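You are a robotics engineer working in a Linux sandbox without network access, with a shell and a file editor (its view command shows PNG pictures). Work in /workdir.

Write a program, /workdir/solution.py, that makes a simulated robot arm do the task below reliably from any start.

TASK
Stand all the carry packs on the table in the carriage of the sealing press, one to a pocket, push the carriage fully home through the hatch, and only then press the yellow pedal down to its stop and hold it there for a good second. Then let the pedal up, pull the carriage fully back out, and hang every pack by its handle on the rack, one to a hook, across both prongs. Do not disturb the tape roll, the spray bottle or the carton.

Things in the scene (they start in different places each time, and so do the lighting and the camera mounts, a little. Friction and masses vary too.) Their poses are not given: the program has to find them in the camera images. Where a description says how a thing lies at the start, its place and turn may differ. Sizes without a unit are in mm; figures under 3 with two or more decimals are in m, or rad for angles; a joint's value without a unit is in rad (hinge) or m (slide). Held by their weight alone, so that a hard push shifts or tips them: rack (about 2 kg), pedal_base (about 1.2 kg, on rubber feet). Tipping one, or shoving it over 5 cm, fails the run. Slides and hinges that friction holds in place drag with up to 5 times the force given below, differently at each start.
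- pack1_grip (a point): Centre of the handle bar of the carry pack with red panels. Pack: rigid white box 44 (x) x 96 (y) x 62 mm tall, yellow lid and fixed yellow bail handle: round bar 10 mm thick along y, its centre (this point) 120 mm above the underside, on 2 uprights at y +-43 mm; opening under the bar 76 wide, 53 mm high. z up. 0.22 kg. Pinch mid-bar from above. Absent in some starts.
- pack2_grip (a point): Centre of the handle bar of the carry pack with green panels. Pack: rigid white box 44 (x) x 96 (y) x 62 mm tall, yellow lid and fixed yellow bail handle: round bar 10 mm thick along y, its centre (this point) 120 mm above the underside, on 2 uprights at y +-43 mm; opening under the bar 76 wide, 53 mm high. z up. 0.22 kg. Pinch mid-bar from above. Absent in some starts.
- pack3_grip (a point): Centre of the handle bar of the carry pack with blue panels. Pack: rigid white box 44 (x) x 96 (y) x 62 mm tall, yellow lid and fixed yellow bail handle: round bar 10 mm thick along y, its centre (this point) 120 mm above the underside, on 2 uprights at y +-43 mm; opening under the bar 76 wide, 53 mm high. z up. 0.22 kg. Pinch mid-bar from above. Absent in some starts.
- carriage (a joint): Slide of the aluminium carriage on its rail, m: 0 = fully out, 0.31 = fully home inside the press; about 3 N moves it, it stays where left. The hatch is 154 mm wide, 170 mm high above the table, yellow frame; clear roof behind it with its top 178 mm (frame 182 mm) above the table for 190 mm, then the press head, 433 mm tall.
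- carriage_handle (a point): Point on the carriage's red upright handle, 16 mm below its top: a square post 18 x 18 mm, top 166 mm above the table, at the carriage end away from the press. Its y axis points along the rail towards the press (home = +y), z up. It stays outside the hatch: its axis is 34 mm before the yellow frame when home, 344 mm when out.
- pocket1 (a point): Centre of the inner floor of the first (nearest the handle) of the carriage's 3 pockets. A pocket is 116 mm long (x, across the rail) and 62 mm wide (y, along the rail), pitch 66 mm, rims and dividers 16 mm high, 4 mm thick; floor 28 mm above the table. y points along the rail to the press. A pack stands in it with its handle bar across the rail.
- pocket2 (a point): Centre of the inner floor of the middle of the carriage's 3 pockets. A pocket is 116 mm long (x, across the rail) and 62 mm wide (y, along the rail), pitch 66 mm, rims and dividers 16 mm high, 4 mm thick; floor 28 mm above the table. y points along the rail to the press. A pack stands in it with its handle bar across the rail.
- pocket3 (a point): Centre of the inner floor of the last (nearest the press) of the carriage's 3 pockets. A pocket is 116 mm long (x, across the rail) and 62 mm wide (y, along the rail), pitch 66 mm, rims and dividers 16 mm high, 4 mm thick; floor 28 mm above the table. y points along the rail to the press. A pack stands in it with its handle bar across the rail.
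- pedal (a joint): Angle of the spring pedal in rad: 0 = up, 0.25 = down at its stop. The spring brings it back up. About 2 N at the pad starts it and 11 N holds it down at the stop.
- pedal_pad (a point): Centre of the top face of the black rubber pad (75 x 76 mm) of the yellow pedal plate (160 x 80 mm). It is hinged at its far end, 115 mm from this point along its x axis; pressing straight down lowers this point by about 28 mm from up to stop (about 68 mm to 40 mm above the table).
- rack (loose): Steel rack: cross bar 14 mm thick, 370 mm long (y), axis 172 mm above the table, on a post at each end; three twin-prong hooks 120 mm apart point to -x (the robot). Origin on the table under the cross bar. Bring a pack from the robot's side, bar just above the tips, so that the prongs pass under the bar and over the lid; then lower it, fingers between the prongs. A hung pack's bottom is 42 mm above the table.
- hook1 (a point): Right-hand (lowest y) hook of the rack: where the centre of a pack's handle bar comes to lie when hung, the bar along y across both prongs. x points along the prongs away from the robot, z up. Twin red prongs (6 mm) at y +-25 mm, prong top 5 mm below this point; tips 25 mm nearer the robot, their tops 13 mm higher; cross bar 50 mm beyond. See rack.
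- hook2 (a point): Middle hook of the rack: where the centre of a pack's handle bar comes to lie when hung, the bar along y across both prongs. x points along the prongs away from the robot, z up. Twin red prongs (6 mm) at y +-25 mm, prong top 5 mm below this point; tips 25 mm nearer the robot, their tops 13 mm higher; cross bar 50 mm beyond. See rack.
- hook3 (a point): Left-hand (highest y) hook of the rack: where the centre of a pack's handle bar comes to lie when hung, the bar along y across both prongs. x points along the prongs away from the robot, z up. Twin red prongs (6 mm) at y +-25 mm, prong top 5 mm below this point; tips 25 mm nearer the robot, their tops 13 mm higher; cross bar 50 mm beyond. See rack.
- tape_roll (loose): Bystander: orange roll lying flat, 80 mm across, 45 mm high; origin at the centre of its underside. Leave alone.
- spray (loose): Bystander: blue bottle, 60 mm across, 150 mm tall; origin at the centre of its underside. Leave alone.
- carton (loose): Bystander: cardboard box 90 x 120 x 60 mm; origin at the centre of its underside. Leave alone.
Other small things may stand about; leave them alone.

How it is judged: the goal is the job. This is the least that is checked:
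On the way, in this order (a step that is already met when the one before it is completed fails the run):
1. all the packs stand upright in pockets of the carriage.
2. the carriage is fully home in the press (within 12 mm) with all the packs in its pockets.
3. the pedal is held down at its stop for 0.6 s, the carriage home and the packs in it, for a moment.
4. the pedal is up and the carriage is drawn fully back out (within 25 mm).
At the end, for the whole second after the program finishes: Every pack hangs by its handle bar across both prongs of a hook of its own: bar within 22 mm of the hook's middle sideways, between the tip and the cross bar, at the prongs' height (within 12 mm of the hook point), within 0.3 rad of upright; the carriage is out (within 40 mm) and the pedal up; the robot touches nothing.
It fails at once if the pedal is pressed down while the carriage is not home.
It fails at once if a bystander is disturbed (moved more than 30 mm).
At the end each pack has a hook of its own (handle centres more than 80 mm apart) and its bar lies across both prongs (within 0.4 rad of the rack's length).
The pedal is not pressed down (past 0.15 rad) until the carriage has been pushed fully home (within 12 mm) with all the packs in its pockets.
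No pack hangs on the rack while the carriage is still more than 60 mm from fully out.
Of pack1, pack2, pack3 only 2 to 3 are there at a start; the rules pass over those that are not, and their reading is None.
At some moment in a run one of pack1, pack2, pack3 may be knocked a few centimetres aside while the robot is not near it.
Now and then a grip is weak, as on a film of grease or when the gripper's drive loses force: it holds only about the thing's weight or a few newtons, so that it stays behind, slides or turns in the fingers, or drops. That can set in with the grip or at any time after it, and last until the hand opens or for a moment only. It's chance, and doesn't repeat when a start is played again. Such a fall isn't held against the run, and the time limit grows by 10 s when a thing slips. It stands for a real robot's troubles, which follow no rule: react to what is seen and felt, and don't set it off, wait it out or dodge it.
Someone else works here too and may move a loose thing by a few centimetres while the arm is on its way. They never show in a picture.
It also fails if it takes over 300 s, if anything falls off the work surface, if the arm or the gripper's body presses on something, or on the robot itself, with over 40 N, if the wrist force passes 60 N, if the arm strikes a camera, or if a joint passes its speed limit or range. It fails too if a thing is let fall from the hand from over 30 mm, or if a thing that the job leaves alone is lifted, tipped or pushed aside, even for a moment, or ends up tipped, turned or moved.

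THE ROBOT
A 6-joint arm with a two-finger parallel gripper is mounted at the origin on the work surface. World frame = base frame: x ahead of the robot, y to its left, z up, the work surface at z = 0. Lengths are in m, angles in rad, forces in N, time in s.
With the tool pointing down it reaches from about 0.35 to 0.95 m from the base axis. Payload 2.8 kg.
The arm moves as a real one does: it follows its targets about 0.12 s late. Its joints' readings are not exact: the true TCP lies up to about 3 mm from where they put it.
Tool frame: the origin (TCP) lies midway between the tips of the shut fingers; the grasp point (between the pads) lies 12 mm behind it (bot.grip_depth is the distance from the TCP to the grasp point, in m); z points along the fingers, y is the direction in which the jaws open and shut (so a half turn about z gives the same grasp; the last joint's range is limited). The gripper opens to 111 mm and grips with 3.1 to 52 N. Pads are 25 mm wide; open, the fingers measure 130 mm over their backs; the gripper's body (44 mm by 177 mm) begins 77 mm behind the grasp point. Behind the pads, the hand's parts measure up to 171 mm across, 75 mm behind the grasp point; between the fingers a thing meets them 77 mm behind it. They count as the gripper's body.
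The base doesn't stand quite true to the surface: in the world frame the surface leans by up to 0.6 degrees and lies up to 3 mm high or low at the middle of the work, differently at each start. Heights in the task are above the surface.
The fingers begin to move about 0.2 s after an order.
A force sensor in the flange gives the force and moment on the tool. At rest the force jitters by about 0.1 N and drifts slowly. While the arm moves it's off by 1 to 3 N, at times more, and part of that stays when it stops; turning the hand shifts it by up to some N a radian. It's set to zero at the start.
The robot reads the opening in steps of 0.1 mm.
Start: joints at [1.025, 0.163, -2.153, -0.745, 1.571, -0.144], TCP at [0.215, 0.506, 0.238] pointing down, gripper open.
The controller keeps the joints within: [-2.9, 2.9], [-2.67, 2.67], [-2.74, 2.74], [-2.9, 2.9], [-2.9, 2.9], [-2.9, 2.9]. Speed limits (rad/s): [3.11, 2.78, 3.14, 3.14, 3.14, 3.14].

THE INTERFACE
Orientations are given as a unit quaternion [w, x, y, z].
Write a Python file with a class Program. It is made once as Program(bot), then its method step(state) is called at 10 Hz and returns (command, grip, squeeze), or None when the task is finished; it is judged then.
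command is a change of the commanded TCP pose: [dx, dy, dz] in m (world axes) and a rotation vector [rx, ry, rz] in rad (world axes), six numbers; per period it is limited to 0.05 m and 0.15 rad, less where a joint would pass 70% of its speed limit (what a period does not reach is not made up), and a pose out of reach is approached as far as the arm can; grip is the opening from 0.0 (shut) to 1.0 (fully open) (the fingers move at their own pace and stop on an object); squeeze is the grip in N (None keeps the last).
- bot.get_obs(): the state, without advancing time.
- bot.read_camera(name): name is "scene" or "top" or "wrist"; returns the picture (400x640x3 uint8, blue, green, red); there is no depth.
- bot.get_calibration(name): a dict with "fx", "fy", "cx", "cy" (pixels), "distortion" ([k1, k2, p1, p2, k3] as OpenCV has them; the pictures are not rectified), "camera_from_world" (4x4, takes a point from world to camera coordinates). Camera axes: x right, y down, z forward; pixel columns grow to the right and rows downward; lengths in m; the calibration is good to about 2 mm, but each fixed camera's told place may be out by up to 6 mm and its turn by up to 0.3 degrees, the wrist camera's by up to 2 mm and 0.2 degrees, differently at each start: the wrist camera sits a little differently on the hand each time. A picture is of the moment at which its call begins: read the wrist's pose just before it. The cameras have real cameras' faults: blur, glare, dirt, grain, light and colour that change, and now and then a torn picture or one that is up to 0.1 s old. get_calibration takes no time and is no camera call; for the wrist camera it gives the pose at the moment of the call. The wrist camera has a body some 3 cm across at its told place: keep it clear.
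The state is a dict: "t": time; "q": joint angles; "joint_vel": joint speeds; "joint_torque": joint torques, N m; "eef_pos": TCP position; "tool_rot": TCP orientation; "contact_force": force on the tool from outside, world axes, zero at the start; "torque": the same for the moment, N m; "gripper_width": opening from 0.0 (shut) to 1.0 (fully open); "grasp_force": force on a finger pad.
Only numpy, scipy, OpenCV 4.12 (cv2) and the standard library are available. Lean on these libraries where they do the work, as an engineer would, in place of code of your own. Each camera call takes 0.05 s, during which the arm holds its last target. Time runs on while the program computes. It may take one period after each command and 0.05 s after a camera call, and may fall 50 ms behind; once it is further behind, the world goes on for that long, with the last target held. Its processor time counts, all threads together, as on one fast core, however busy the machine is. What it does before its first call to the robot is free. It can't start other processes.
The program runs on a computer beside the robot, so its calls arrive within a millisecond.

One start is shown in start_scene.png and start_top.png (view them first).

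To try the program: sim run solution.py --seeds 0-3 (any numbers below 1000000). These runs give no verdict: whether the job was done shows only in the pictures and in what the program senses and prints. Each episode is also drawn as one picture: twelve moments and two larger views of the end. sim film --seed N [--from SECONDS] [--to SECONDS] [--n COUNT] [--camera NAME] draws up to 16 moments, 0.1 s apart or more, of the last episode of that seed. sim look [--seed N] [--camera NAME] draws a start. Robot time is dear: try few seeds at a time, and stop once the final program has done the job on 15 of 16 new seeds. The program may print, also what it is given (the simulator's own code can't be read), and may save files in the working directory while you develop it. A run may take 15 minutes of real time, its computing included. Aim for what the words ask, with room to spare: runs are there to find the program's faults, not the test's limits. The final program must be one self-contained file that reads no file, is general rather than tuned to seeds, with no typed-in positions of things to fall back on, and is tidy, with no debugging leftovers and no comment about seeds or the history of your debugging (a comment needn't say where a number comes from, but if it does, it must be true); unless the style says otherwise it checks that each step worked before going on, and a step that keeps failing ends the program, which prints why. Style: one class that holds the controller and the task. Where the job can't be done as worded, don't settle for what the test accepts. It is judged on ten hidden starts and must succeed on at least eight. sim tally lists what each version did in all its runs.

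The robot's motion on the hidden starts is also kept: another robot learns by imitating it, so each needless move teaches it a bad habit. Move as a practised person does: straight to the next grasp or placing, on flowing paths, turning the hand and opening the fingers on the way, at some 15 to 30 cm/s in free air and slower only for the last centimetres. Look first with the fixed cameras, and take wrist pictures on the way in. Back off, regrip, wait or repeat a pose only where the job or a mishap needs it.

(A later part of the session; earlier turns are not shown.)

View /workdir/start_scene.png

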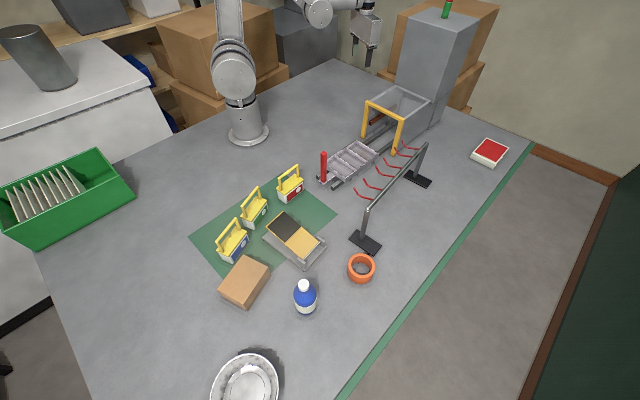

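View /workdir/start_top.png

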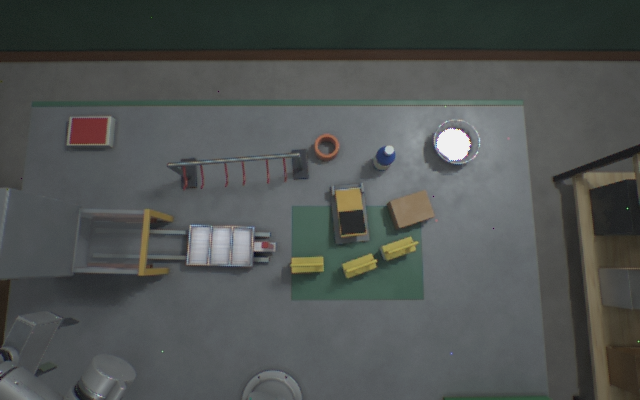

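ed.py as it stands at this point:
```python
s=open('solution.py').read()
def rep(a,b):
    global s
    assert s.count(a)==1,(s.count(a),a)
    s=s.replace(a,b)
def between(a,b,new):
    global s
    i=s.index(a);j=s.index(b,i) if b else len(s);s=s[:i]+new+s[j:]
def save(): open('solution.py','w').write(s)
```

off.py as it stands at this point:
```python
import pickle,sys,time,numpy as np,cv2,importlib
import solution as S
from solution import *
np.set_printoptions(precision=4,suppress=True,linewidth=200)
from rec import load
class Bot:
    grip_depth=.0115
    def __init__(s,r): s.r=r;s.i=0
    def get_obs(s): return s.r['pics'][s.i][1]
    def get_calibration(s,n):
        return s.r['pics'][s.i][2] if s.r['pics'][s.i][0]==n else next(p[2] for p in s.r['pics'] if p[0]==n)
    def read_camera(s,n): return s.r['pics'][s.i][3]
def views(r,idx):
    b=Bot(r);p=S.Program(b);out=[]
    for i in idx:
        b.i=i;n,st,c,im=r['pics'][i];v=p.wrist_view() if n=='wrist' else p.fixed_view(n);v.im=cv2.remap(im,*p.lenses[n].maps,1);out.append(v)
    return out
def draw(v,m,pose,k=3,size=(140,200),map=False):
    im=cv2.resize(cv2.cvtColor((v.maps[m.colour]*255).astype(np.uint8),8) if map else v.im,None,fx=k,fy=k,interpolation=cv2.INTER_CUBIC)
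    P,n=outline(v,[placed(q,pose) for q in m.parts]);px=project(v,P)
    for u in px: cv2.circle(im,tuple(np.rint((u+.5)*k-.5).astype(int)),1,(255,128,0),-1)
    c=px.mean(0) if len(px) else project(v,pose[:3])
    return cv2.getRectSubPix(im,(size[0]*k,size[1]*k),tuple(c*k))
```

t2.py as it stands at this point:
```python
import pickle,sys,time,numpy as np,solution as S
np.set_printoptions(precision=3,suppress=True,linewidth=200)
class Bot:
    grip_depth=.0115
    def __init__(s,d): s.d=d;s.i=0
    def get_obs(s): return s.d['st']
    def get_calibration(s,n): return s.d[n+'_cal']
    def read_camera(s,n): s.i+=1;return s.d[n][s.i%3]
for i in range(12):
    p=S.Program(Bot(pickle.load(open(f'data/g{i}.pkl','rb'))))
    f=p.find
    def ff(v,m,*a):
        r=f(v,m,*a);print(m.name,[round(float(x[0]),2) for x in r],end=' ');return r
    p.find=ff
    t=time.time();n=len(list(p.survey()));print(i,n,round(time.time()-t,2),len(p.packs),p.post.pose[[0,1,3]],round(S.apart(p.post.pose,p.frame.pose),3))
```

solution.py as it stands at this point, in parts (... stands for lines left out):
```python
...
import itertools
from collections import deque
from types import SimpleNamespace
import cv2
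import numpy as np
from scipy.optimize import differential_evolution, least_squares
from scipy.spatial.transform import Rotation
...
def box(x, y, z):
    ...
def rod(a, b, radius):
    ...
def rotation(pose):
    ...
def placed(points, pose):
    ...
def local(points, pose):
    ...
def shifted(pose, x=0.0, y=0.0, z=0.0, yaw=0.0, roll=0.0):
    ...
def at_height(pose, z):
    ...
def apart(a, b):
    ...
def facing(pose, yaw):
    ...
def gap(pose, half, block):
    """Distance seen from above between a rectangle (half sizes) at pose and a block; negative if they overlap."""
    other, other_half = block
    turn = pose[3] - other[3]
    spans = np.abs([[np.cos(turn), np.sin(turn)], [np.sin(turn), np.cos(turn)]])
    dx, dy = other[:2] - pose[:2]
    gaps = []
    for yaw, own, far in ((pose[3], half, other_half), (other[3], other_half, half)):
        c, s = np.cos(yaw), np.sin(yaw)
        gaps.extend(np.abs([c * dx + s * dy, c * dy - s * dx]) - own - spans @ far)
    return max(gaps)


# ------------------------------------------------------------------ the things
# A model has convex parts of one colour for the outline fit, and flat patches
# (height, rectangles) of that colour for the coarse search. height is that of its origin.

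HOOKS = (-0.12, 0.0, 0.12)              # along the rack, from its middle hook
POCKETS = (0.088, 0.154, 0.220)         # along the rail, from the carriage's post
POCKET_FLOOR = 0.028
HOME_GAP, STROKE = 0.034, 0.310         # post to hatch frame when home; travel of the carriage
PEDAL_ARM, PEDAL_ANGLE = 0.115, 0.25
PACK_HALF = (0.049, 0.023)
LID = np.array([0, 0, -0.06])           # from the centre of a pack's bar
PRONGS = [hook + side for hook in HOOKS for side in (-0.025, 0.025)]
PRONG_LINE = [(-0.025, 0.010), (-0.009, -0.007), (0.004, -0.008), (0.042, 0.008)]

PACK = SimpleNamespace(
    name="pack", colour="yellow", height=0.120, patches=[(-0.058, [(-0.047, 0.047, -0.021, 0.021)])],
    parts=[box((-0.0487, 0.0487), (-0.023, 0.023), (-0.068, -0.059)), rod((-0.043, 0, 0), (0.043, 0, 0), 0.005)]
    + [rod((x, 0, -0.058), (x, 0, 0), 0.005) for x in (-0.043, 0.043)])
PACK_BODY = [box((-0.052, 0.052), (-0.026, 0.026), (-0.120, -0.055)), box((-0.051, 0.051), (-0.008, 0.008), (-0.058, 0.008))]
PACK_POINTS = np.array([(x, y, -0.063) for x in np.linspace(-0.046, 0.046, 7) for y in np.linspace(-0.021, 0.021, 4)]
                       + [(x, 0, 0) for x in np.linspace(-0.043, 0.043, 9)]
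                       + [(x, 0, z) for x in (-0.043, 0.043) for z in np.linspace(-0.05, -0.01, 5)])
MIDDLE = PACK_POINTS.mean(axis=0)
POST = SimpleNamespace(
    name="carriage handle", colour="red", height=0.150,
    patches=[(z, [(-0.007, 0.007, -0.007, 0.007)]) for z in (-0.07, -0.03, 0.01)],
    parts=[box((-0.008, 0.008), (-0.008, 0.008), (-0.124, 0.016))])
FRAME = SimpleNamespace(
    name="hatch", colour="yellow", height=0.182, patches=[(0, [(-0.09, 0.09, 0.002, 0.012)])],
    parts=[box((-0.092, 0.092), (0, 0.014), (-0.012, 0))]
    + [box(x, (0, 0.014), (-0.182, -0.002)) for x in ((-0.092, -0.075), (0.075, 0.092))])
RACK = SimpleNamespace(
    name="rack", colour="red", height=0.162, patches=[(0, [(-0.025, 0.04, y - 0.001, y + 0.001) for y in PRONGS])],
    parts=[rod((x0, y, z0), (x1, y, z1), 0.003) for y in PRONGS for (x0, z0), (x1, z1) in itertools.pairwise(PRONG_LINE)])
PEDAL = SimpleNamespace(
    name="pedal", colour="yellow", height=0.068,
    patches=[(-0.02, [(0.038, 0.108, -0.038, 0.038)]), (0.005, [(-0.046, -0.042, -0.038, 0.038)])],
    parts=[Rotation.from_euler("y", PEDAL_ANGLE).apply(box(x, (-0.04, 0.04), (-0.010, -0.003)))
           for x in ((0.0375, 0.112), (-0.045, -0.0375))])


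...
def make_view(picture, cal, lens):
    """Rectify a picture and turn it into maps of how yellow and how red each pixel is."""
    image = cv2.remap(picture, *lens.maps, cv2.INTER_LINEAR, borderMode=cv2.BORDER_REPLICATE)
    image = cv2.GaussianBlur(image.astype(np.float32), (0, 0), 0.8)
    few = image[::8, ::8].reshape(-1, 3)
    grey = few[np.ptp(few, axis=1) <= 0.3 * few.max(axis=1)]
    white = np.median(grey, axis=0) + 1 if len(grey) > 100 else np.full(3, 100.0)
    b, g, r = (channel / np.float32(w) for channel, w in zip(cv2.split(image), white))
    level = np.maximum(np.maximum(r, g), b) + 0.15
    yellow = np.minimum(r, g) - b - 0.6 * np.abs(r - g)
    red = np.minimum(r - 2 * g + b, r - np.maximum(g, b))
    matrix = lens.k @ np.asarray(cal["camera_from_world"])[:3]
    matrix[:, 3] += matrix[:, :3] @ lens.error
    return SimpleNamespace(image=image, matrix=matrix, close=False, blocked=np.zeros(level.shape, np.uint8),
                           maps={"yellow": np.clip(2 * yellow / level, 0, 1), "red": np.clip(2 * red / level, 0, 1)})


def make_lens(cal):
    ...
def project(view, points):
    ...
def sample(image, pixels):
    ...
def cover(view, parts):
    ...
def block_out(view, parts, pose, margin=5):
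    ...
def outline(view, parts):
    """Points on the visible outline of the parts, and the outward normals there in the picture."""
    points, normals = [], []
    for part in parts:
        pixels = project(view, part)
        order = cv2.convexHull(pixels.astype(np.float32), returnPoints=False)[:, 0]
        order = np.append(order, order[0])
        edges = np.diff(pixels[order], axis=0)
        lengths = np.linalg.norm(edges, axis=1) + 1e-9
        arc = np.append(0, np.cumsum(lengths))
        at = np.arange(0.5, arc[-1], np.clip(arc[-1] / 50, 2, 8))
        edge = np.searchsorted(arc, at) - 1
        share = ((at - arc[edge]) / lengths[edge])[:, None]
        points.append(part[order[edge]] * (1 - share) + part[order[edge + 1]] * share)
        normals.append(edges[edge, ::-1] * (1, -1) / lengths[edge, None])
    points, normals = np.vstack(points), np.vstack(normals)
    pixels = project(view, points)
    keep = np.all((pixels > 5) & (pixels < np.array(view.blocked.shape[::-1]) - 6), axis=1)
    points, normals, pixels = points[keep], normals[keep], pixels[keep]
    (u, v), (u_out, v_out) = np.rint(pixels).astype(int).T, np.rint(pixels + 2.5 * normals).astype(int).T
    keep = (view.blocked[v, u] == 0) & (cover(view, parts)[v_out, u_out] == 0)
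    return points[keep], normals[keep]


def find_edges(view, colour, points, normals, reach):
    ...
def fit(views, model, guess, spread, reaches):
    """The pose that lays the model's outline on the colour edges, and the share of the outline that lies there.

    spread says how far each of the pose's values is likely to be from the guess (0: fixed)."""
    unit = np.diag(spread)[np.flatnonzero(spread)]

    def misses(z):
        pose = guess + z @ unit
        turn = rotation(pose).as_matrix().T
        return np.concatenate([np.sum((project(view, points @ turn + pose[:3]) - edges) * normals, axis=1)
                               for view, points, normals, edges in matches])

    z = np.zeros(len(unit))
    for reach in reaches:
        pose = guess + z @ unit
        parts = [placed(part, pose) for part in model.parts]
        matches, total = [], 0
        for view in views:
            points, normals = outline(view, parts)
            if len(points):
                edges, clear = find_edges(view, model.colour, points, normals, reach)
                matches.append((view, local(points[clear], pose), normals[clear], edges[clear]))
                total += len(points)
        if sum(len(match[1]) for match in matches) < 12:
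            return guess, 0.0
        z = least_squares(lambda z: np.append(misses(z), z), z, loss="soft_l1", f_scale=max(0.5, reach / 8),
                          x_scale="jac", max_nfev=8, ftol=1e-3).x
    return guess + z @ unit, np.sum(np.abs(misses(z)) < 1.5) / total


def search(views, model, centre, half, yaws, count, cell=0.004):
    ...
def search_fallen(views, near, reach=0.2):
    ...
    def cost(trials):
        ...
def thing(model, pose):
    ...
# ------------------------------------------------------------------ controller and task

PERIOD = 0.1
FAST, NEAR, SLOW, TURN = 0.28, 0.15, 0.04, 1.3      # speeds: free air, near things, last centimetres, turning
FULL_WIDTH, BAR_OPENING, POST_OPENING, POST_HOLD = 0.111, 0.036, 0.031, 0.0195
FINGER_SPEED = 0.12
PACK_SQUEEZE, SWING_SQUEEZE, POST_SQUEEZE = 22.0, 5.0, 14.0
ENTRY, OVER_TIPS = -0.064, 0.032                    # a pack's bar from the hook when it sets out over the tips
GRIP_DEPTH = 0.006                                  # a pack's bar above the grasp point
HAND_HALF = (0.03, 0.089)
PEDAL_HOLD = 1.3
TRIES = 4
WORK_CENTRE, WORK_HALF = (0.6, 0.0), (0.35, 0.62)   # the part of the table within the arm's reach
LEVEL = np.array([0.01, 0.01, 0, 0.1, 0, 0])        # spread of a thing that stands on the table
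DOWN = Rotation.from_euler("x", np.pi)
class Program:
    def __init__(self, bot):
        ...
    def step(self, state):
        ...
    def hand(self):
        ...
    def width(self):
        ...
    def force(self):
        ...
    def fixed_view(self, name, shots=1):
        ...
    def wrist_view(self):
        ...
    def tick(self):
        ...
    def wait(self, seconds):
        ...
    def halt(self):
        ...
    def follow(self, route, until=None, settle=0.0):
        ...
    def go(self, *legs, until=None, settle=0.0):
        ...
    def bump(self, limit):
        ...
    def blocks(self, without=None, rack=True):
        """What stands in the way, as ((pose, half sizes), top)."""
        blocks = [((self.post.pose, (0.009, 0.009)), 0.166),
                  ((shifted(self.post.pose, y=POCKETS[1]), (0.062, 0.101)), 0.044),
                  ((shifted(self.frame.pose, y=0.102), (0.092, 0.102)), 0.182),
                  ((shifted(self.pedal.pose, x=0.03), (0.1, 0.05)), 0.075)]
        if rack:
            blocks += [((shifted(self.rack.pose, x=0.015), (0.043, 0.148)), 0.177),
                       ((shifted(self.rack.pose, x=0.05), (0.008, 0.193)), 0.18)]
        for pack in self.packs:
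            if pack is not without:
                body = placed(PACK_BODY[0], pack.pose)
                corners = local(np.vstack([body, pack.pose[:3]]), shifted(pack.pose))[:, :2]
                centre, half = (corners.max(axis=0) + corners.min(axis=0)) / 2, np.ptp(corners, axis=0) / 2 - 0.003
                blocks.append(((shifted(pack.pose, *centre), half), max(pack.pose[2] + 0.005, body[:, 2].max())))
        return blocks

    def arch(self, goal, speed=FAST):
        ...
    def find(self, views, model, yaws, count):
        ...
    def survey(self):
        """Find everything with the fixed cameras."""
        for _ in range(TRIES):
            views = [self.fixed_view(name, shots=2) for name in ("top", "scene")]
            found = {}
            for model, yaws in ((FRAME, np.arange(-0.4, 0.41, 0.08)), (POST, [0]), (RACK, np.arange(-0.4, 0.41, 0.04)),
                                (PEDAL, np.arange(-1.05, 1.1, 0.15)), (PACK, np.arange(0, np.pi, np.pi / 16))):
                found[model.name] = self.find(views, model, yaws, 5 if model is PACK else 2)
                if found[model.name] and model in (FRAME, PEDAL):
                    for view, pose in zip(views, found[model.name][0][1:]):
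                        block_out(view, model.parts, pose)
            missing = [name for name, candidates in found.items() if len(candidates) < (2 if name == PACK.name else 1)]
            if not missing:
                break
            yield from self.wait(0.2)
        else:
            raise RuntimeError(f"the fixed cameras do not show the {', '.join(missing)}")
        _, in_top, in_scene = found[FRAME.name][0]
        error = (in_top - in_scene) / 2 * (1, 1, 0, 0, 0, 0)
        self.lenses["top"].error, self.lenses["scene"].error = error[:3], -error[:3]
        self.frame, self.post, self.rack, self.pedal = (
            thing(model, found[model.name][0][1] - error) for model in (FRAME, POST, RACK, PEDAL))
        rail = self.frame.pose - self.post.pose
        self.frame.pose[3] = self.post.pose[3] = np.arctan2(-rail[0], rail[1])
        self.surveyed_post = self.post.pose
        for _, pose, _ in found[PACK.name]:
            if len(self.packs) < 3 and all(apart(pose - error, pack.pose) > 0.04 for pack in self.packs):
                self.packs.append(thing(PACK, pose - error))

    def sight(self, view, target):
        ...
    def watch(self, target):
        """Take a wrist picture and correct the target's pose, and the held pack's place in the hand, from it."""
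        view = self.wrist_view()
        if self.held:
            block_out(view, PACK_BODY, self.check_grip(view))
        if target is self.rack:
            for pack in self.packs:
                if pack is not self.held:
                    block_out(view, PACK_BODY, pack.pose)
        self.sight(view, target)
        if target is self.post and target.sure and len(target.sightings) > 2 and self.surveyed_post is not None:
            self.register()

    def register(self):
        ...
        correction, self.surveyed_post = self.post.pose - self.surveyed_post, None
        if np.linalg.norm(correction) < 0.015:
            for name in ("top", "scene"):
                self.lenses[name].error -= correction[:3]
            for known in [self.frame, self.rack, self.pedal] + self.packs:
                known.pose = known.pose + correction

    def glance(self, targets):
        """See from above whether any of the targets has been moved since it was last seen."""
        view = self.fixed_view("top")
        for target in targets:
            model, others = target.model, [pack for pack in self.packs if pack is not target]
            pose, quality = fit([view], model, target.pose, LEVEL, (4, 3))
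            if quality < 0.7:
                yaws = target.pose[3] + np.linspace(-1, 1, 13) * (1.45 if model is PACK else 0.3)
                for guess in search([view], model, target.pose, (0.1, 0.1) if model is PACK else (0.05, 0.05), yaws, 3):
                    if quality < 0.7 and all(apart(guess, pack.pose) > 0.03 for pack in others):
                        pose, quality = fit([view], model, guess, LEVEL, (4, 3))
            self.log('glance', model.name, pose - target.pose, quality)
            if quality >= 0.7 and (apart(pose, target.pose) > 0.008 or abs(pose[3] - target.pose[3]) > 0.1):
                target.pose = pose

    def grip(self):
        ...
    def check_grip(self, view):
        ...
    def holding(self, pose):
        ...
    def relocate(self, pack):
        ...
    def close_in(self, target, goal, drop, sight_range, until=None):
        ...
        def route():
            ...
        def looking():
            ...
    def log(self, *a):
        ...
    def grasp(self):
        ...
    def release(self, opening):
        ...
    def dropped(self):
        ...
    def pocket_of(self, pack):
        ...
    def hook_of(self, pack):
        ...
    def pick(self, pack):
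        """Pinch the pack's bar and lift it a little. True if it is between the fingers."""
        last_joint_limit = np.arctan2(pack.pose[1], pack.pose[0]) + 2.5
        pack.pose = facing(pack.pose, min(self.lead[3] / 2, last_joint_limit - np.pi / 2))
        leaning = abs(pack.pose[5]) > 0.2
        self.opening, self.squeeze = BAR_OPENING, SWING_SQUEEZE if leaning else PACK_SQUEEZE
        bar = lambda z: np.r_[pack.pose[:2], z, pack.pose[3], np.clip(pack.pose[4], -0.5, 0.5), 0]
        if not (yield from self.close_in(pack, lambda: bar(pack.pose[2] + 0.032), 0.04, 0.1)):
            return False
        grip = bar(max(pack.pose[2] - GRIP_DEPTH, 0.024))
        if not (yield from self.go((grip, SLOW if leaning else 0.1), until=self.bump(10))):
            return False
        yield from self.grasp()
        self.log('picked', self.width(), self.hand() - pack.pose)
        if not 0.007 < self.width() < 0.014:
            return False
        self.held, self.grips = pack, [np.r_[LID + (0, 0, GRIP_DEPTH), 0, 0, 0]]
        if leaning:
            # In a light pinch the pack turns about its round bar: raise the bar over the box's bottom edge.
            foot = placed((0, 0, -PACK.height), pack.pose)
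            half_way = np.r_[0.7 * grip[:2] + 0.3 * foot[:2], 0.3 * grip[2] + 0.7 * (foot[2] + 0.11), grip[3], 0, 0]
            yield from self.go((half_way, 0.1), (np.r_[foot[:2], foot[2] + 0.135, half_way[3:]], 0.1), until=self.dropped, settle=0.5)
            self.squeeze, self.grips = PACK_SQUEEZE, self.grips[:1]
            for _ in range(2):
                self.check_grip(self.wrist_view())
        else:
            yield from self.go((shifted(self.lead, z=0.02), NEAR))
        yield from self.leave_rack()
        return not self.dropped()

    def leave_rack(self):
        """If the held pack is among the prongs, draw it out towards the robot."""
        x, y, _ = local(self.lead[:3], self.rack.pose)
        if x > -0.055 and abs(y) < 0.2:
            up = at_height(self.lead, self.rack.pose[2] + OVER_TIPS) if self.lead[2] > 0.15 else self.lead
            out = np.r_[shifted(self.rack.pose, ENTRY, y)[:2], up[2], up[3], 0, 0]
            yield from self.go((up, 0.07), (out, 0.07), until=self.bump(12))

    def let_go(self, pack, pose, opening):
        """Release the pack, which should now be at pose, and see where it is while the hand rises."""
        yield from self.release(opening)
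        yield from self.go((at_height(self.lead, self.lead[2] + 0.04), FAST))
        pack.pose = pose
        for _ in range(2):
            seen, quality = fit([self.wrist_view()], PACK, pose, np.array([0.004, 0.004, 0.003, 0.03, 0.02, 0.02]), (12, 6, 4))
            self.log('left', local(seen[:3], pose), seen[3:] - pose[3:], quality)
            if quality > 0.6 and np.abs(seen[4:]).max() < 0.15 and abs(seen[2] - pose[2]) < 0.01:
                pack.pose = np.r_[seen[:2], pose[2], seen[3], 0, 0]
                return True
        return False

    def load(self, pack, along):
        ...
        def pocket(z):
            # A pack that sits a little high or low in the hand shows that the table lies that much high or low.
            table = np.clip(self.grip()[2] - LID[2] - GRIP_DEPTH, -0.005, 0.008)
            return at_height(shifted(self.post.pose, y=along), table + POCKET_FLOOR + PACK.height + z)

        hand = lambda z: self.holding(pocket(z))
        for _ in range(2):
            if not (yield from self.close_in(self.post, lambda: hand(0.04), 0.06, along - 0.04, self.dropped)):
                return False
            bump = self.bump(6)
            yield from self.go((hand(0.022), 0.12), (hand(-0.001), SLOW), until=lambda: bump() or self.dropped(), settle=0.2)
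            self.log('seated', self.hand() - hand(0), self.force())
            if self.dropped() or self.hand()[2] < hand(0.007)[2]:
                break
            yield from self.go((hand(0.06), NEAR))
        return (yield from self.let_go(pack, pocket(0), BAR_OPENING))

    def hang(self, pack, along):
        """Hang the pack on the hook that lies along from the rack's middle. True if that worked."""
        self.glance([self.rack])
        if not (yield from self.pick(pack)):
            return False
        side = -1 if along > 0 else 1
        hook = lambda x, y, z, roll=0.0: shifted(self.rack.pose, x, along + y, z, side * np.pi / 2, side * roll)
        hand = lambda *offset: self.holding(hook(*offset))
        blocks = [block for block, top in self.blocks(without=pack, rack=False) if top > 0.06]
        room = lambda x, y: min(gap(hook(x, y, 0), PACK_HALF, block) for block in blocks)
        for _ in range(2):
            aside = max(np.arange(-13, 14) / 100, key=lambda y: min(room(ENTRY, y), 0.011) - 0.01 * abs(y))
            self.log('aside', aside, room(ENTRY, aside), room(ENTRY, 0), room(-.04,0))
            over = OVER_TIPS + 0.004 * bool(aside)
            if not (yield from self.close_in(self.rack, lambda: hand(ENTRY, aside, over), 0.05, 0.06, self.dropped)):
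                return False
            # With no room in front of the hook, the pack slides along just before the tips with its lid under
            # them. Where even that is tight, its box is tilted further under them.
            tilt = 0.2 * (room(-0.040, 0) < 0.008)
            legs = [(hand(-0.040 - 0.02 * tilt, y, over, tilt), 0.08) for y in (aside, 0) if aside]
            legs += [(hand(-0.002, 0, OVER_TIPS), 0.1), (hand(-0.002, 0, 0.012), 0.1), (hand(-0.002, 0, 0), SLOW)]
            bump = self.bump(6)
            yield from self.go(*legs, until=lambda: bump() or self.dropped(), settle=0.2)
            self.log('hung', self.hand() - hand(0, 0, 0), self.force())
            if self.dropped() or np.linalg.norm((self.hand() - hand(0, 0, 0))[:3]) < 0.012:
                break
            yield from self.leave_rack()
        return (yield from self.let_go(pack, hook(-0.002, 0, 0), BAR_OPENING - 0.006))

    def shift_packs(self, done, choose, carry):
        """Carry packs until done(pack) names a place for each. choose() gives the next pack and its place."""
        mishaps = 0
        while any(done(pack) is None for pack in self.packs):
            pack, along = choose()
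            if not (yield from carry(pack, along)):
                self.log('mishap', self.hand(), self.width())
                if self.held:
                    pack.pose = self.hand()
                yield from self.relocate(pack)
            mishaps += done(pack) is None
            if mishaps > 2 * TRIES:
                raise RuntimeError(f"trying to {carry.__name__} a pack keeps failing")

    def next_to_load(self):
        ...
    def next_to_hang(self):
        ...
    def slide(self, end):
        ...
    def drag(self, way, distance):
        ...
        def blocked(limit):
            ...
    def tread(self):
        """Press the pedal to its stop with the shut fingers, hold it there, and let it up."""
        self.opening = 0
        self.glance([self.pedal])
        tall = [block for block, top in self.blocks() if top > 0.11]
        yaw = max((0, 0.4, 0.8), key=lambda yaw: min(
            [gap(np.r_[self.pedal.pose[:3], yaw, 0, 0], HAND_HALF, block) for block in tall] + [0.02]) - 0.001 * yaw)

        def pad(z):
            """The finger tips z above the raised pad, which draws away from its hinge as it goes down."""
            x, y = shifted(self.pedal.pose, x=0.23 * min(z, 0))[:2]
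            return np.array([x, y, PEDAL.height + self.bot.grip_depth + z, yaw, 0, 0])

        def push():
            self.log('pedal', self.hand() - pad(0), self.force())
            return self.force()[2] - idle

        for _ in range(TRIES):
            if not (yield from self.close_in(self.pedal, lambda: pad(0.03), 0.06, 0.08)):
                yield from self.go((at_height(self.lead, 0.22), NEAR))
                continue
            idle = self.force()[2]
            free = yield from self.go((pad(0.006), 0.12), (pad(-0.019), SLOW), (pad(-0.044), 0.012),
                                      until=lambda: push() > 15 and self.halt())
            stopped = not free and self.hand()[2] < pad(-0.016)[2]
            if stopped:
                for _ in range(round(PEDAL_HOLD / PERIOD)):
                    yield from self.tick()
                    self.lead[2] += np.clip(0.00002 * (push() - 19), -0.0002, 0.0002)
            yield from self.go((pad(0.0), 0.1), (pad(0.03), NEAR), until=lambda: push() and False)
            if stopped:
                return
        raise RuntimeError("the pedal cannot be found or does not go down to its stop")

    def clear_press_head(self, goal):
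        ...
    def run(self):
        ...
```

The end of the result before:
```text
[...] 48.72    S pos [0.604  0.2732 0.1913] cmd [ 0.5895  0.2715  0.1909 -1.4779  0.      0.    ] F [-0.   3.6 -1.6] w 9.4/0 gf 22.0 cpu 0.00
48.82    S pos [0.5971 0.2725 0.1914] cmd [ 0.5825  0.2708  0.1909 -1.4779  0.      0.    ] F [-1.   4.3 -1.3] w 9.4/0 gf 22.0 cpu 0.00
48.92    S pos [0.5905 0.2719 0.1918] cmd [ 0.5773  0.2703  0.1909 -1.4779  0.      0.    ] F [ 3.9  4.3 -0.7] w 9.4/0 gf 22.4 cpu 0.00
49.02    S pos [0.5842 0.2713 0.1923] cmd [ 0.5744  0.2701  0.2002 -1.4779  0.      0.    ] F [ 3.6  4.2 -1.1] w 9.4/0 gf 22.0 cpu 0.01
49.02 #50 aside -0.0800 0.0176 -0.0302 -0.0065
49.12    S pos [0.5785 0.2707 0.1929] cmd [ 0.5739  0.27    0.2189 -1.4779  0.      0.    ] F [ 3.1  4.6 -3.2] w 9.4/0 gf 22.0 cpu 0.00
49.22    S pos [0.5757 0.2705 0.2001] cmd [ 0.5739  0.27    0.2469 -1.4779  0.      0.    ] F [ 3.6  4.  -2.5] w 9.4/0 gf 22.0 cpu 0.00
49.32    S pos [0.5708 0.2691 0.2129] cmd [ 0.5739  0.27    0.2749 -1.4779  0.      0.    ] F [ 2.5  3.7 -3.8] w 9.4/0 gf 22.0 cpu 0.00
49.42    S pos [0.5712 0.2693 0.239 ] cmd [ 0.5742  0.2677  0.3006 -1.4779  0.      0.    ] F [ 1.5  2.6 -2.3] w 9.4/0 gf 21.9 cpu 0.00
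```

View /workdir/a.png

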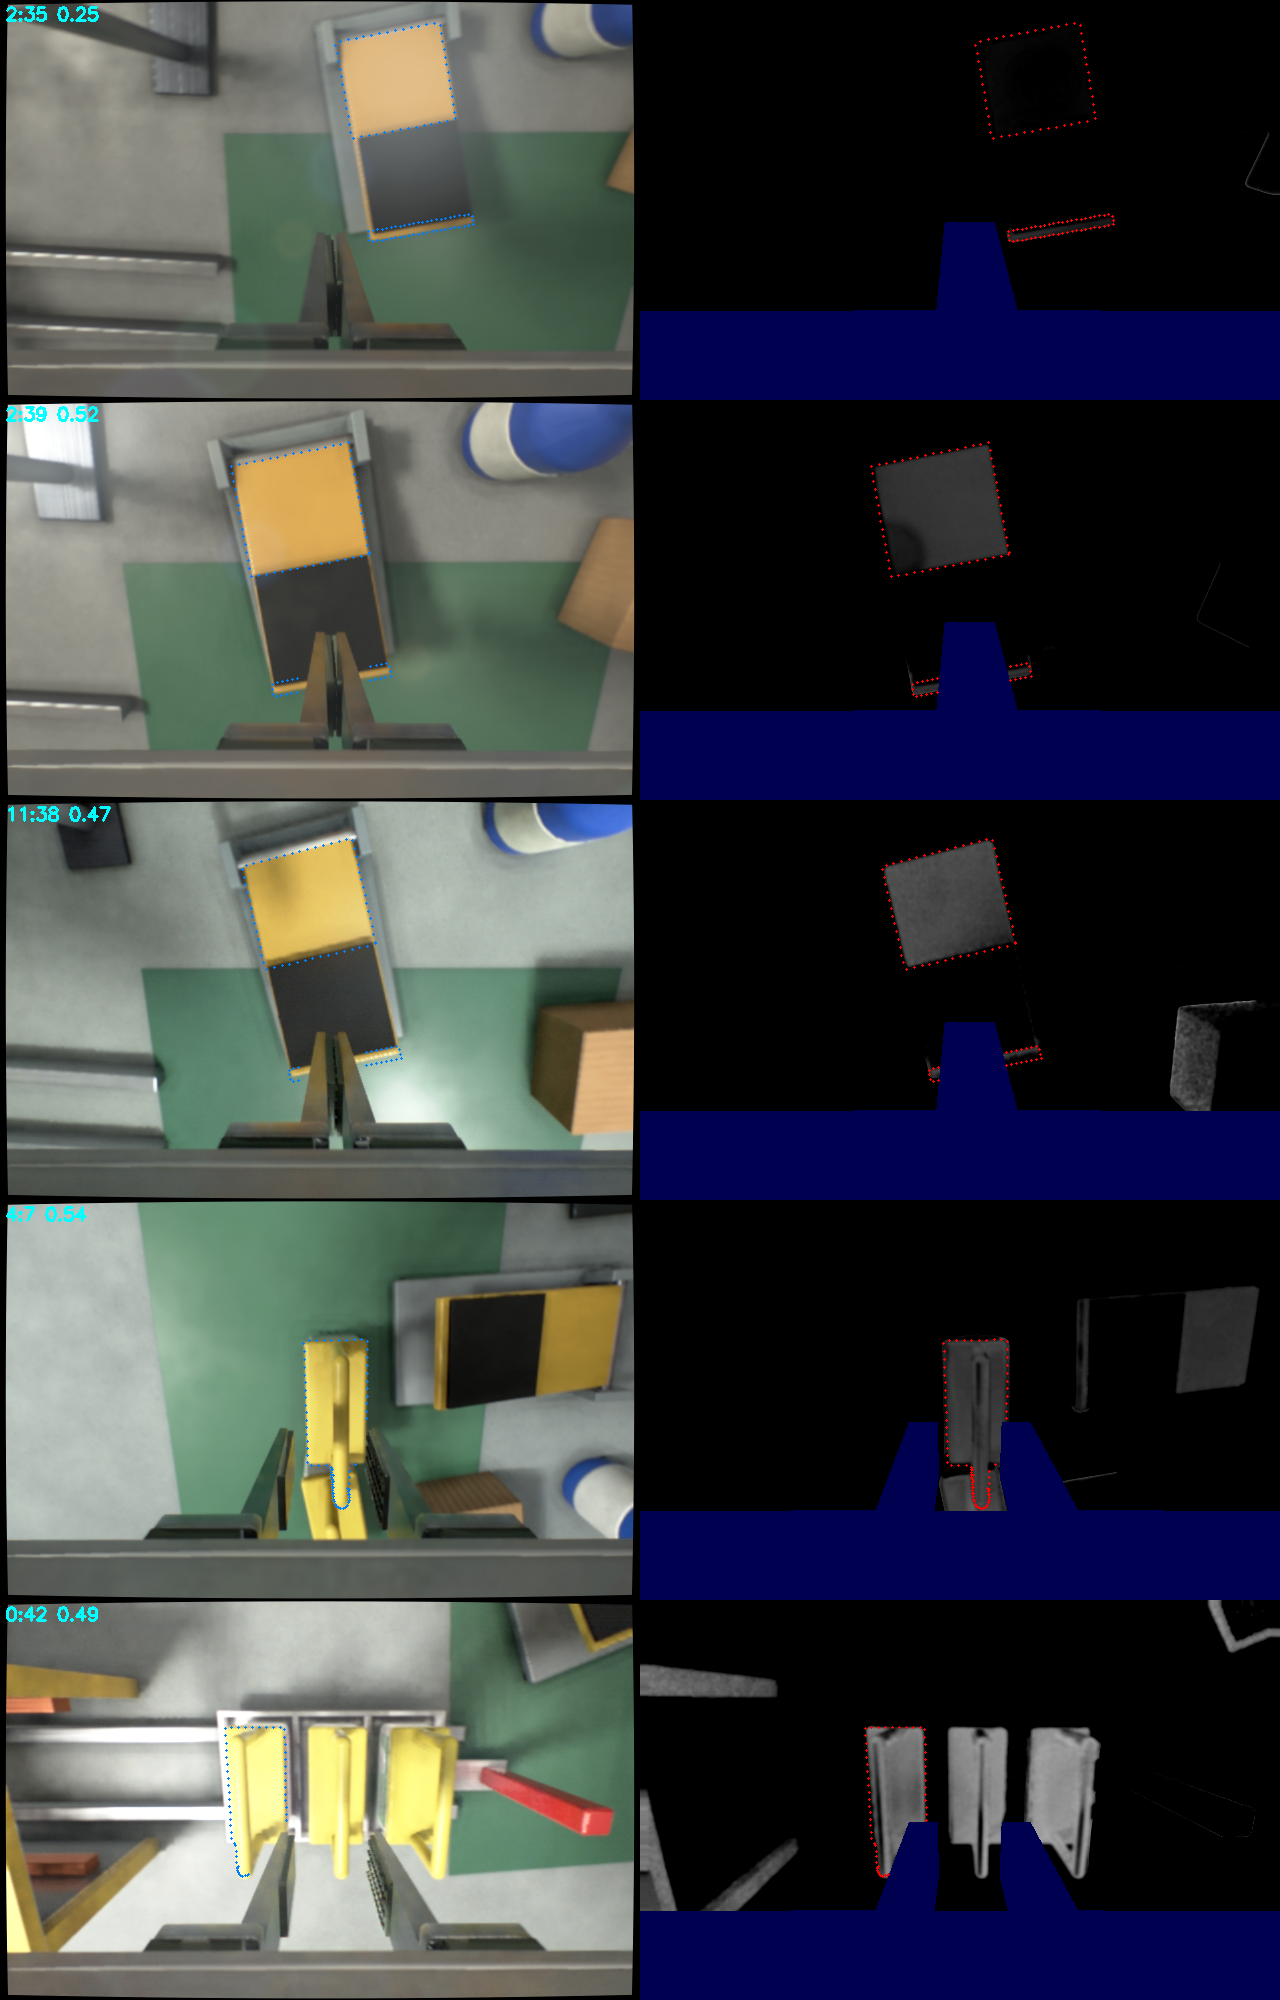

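```bash
cd /workdir; python3 - <<'E'
from ed import *
between("    few = image[::8","    b, g, r =",'''    few = image[::8, ::8].reshape(-1, 3)
    tint = (np.ptp(few, axis=1) + 3) / (few.max(axis=1) + 3)
    white = np.median(few[tint <= np.percentile(tint, 30)], axis=0)
    white *= (np.median(few) + 1) / (white.mean() + 1e-3)
''')
rep("channel / np.float32(w)","channel / np.float32(w + 1)")
between("    yellow = np.minimum(r, g)","    matrix = lens.k",'''    colours = {"yellow": np.minimum(r, g) - b - 0.5 * np.abs(r - g),
               "amber": np.minimum(r, g) - b - 0.5 * np.maximum(g - r, 0.2 * (r - g)),
               "red": np.minimum(r - 2 * g + b, r - np.maximum(g, b))}
''')
rep('''maps={"yellow": np.clip(2 * yellow / level, 0, 1), "red": np.clip(2 * red / level, 0, 1)})''','''maps={name: np.clip(2 * colour / level, 0, 1) for name, colour in colours.items()})''')
rep("how yellow and how red","how yellow, amber and red")
rep('name="pedal", colour="yellow"','name="pedal", colour="amber"')
rep('name="hatch", colour="yellow"','name="hatch", colour="amber"')
rep("np.clip(arc[-1] / 50, 2, 8))","5 if view.close else 2)")
rep("np.sum(np.abs(misses(z)) < 1.5) / total","np.sum(np.abs(misses(z)) < (2.2 if views[0].close else 1.5)) / total")
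rep("        if target is self.rack:\n            for pack in self.packs:\n                if pack is not self.held:\n                    block_out(view, PACK_BODY, pack.pose)\n",
'''        for pack in self.packs:
            if pack is not self.held and pack is not target and target.model in (PACK, RACK):
                block_out(view, PACK_BODY if target is self.rack else PACK.parts, pack.pose)
''')
rep("        self.glance([self.rack])\n","");rep("        self.glance([self.pedal])\n","")
between("    def glance(","    def grip(",'''    def glance(self, packs):
        """See from above whether any of the packs on the table has been moved since it was last seen."""
        view = self.fixed_view("top")
        for pack in packs:
            pose, quality = fit([view], PACK, pack.pose, LEVEL, (4, 3))
            if quality < 0.7:
                for guess in search([view], PACK, pack.pose, (0.1, 0.1), PACK_YAWS, 3):
                    if quality < 0.7 and all(apart(guess, other.pose) > 0.03 for other in self.packs if other is not pack):
                        pose, quality = fit([view], PACK, guess, LEVEL, (4, 3))
            self.log('glance', 'pack', pose - pack.pose, quality)
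            if quality >= 0.7:
                pack.pose = pose

''')
rep("(PACK, np.arange(0, np.pi, np.pi / 16))","(PACK, PACK_YAWS)")
rep("DOWN = ","PACK_YAWS = np.arange(0, np.pi, np.pi / 16)\nDOWN = ")
rep("(hand(-0.001), SLOW)","(hand(0.0005), SLOW)")
between("    def hang(","    def shift_packs(",'''    def hang(self, pack, along):
        """Hang the pack on the hook that lies along from the rack's middle. True if that worked."""
        if not (yield from self.pick(pack)):
            return False
        side = -1 if along > 0 else 1
        hook = lambda x, y, z, tilt=0.0: shifted(self.rack.pose, x, along + y, z, side * np.pi / 2, -side * tilt)
        hand = lambda *offset: self.holding(hook(*offset))
        blocks = [block for block, top in self.blocks(without=pack, rack=False) if top > 0.06]
        room = lambda x, y: min(gap(hook(x, y, 0), PACK_HALF, block) for block in blocks)

        # With no room to come down in front of the hook, the pack comes down aside of it and slides along just
        # before the tips, its lid under them. Where even that is tight, its box is tilted further under them.
        aside = max(np.arange(-13, 14) / 100, key=lambda y: min(room(ENTRY, y), 0.011) - 0.01 * abs(y))
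        tilt = 0.2 * (room(LANE, 0) < 0.01)
        over = OVER_TIPS + 0.004 * bool(aside)
        lane = lambda: [(hand(LANE - 0.02 * tilt, y, over, tilt), 0.09) for y in (aside, 0) if aside]
        self.log('aside', aside, room(ENTRY, aside), room(ENTRY, 0), room(LANE, 0))

        for tries_left in (1, 0):
            if self.over_prongs():
                yield from self.go((at_height(self.lead, hand(0, 0, over)[2]), 0.07), until=lambda: self.watch(self.rack), settle=0.2)
                legs = []
            elif (yield from self.close_in(self.rack, lambda: hand(ENTRY, aside, over), 0.05, 0.07, self.dropped)):
                legs = lane()
            else:
                return False
            legs += [(hand(0, 0, OVER_TIPS), 0.1), (hand(0, 0, 0.012), 0.1), (hand(0, 0, -0.001), SLOW)]
            bump = self.bump(6)
            yield from self.go(*legs, until=lambda: bump() or self.dropped(), settle=0.2)
            self.log('hung', self.hand() - hand(0, 0, 0), self.force())
            if self.dropped() or np.linalg.norm((self.hand() - hand(0, 0, 0))[:3]) < 0.01:
                break
            if not self.over_prongs():
                yield from self.go(*lane()[:1], (hand(ENTRY, aside, over), 0.09))
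                if not tries_left:
                    raise RuntimeError("the way onto the hook is blocked")
        return (yield from self.let_go(pack, hook(0, 0, 0), BAR_OPENING - 0.006))

''')
between("        yield from self.leave_rack()\n        return not","    def let_go(",'''        x, y, _ = local(self.lead[:3], self.rack.pose)
        if x > ENTRY + 0.008 and abs(y) < 0.2 and not self.over_prongs():
            yield from self.go((np.r_[shifted(self.rack.pose, ENTRY, y)[:2], self.lead[2:]], 0.07), until=self.bump(12))
        return not self.dropped()

    def over_prongs(self):
        """Whether the hand is past the tips of the prongs, at about their height."""
        x, y, z = local(self.lead[:3], self.rack.pose)
        return -0.025 < x < 0.05 and abs(y) < 0.17 and -0.02 < z < 0.05

''')
rep("ENTRY, OVER_TIPS = -0.064, 0.032                    # a pack's bar from the hook when it sets out over the tips","ENTRY, LANE, OVER_TIPS = -0.064, -0.040, 0.032      # a pack's bar from the hook: coming down, just before the tips, above")
save()
E
cat > t6.py <<'E'
from off import *
import collections
Q=collections.defaultdict(list)
for seed in (0,2,4,11):
    r=load(seed)
    for l in r['log']:
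        if l[2]=='watch':
            m={m.name:m for m in(PACK,POST,RACK,PEDAL)}[l[3]]
            if m in(PACK,PEDAL):
                v=views(r,[l[1]])[0];Q[m.name].append((l[5],fit([v],m,l[4],LEVEL,(16,8,4))[1]))
    e=[l for l in r['log'] if l[2]=='end'][0];n=e[1]
    for v,nm in zip(views(r,[n-2,n-1,n]),('wrist','scene','top')):
        res=[fit([v],PACK,p,np.array([.006,.006,.003,.03,.02,.02]),(12,6,4) if v.close else (5,3)) for p in e[3:]]
        print(seed,nm,[(((p-g)[:3]*1e3).round().tolist(),round(float(q),2)) for (p,q),g in zip(res,e[3:])])
for k,v in Q.items(): v=np.array(v);print(k,np.sort(v[:,0])[:10].round(2),np.sort(v[:,1])[:10].round(2))
ims=[]
for seed in (0,2,4,11):
    r=load(seed);ims.append(np.hstack([r['pics'][-3][3],cv2.resize(r['pics'][-2][3][70:270,220:540],None,fx=2,fy=2,interpolation=2)]))
cv2.imwrite('a.png',np.vstack(ims))
E
OMP_NUM_THREADS=1 python3 t6.py;  OMP_NUM_THREADS=1 python3 t2.py
```

View /workdir/a.png

```text
0 wrist [([-0.0, -0.0, 0.0], 0.82), ([6.0, -6.0, -5.0], 0.93), ([0.0, 1.0, -4.0], 0.83)]
0 scene [([-8.0, 1.0, 1.0], 0.7), ([-0.0, 2.0, 0.0], 0.79), ([-7.0, 7.0, 1.0], 0.76)]
0 top [([9.0, 2.0, -0.0], 0.97), ([13.0, -2.0, -0.0], 0.26), ([11.0, 1.0, -1.0], 0.7)]
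2 wrist [([11.0, 5.0, -6.0], 0.92), ([1.0, -1.0, 0.0], 0.83), ([0.0, -1.0, -4.0], 0.86)]
2 scene [([3.0, 4.0, 1.0], 0.76), ([-1.0, 2.0, -0.0], 0.8), ([-4.0, 10.0, 0.0], 0.82)]
2 top [([10.0, -4.0, -0.0], 0.39), ([12.0, -0.0, 0.0], 0.96), ([7.0, 1.0, -0.0], 0.71)]
4 wrist [([-0.0, -0.0, -3.0], 0.81), ([-1.0, -0.0, 0.0], 0.81)]
4 scene [([-8.0, 8.0, -0.0], 0.75), ([-9.0, 1.0, 0.0], 0.8)]
4 top [([-0.0, -5.0, -0.0], 0.61), ([-2.0, -3.0, 1.0], 0.96)]
11 wrist [([-1.0, 0.0, -0.0], 0.82), ([-0.0, 6.0, -11.0], 0.87), ([3.0, -6.0, -2.0], 0.93)]
11 scene [([-6.0, -5.0, -1.0], 0.89), ([-9.0, 8.0, 1.0], 0.66), ([-3.0, -9.0, -0.0], 0.88)]
11 top [([-6.0, -2.0, 0.0], 0.95), ([-6.0, -2.0, -1.0], 0.68), ([-4.0, -7.0, -0.0], 0.36)]
pack [0.49 0.5  0.54 0.57 0.63 0.65 0.71 0.74 0.75 0.76] [0.76 0.78 0.78 0.8  0.8  0.81 0.84 0.87 0.87 0.89]
pedal [0.15 0.25 0.48 0.52 0.52 0.58 0.59 0.59 0.64 0.65] [0.75 0.76 0.79 0.79 0.81 0.83 0.83 0.83 0.84 0.85]
hatch [1.99] carriage handle [1.8] rack [1.72] pedal [2.0] pack [1.93, 1.86, 1.84] 0 0 0.56 3 [ 0.418 -0.044 -0.084] 0.313
hatch [1.99] carriage handle [1.95] rack [1.9] pedal [1.99, 1.67] pack [1.99, 1.96, 1.96] 1 0 0.62 3 [0.423 0.064 0.073] 0.331
hatch [1.95] carriage handle [1.8] rack [1.89] pedal [1.97] pack [1.91, 1.9, 1.71] 2 0 0.68 3 [ 0.434 -0.039 -0.059] 0.32
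hatch [1.94] carriage handle [1.94] rack [1.96] pedal [1.99, 1.59] pack [1.97, 1.83, 1.59] 3 0 0.64 3 [0.475 0.005 0.021] 0.34
hatch [1.94] carriage handle [1.94] rack [1.94, 1.39] pedal [1.99, 1.72] pack [1.94, 1.78] 4 0 0.4 2 [ 0.477 -0.015 -0.072] 0.319
hatch [1.95] carriage handle [1.71] rack [1.67] pedal [1.94, 1.72] pack [1.99, 1.98, 1.95] 5 0 0.46 3 [ 0.429  0.018 -0.038] 0.344
hatch [1.98] carriage handle [2.0] rack [1.97] pedal [1.97, 1.86] pack [1.95, 1.86, 1.82] 6 0 0.54 2 [ 0.48   0.062 -0.014] 0.306
hatch [1.98] carriage handle [2.0] rack [1.99] pedal [2.0] pack [1.95, 1.8, 1.79] 7 0 0.49 3 [ 0.432  0.018 -0.045] 0.333
hatch [1.98] carriage handle [2.0] rack [1.92] pedal [1.97] pack [1.87, 1.84, 1.81, 1.37] 8 0 0.38 3 [0.435 0.017 0.043] 0.309
hatch [1.97] carriage handle [1.75] rack [1.91] pedal [1.97, 1.49] pack [1.97, 1.84, 1.83] 9 0 0.39 3 [ 0.471 -0.032  0.049] 0.315
hatch [1.98] carriage handle [1.87] rack [1.9] pedal [1.99] pack [1.98, 1.96, 1.9] 10 0 0.36 3 [ 0.435 -0.028 -0.06 ] 0.318
hatch [1.99] carriage handle [2.0] rack [1.92] pedal [1.99] pack [1.98, 1.95, 1.85] 11 0 0.38 3 [ 0.454 -0.082 -0.068] 0.335
```

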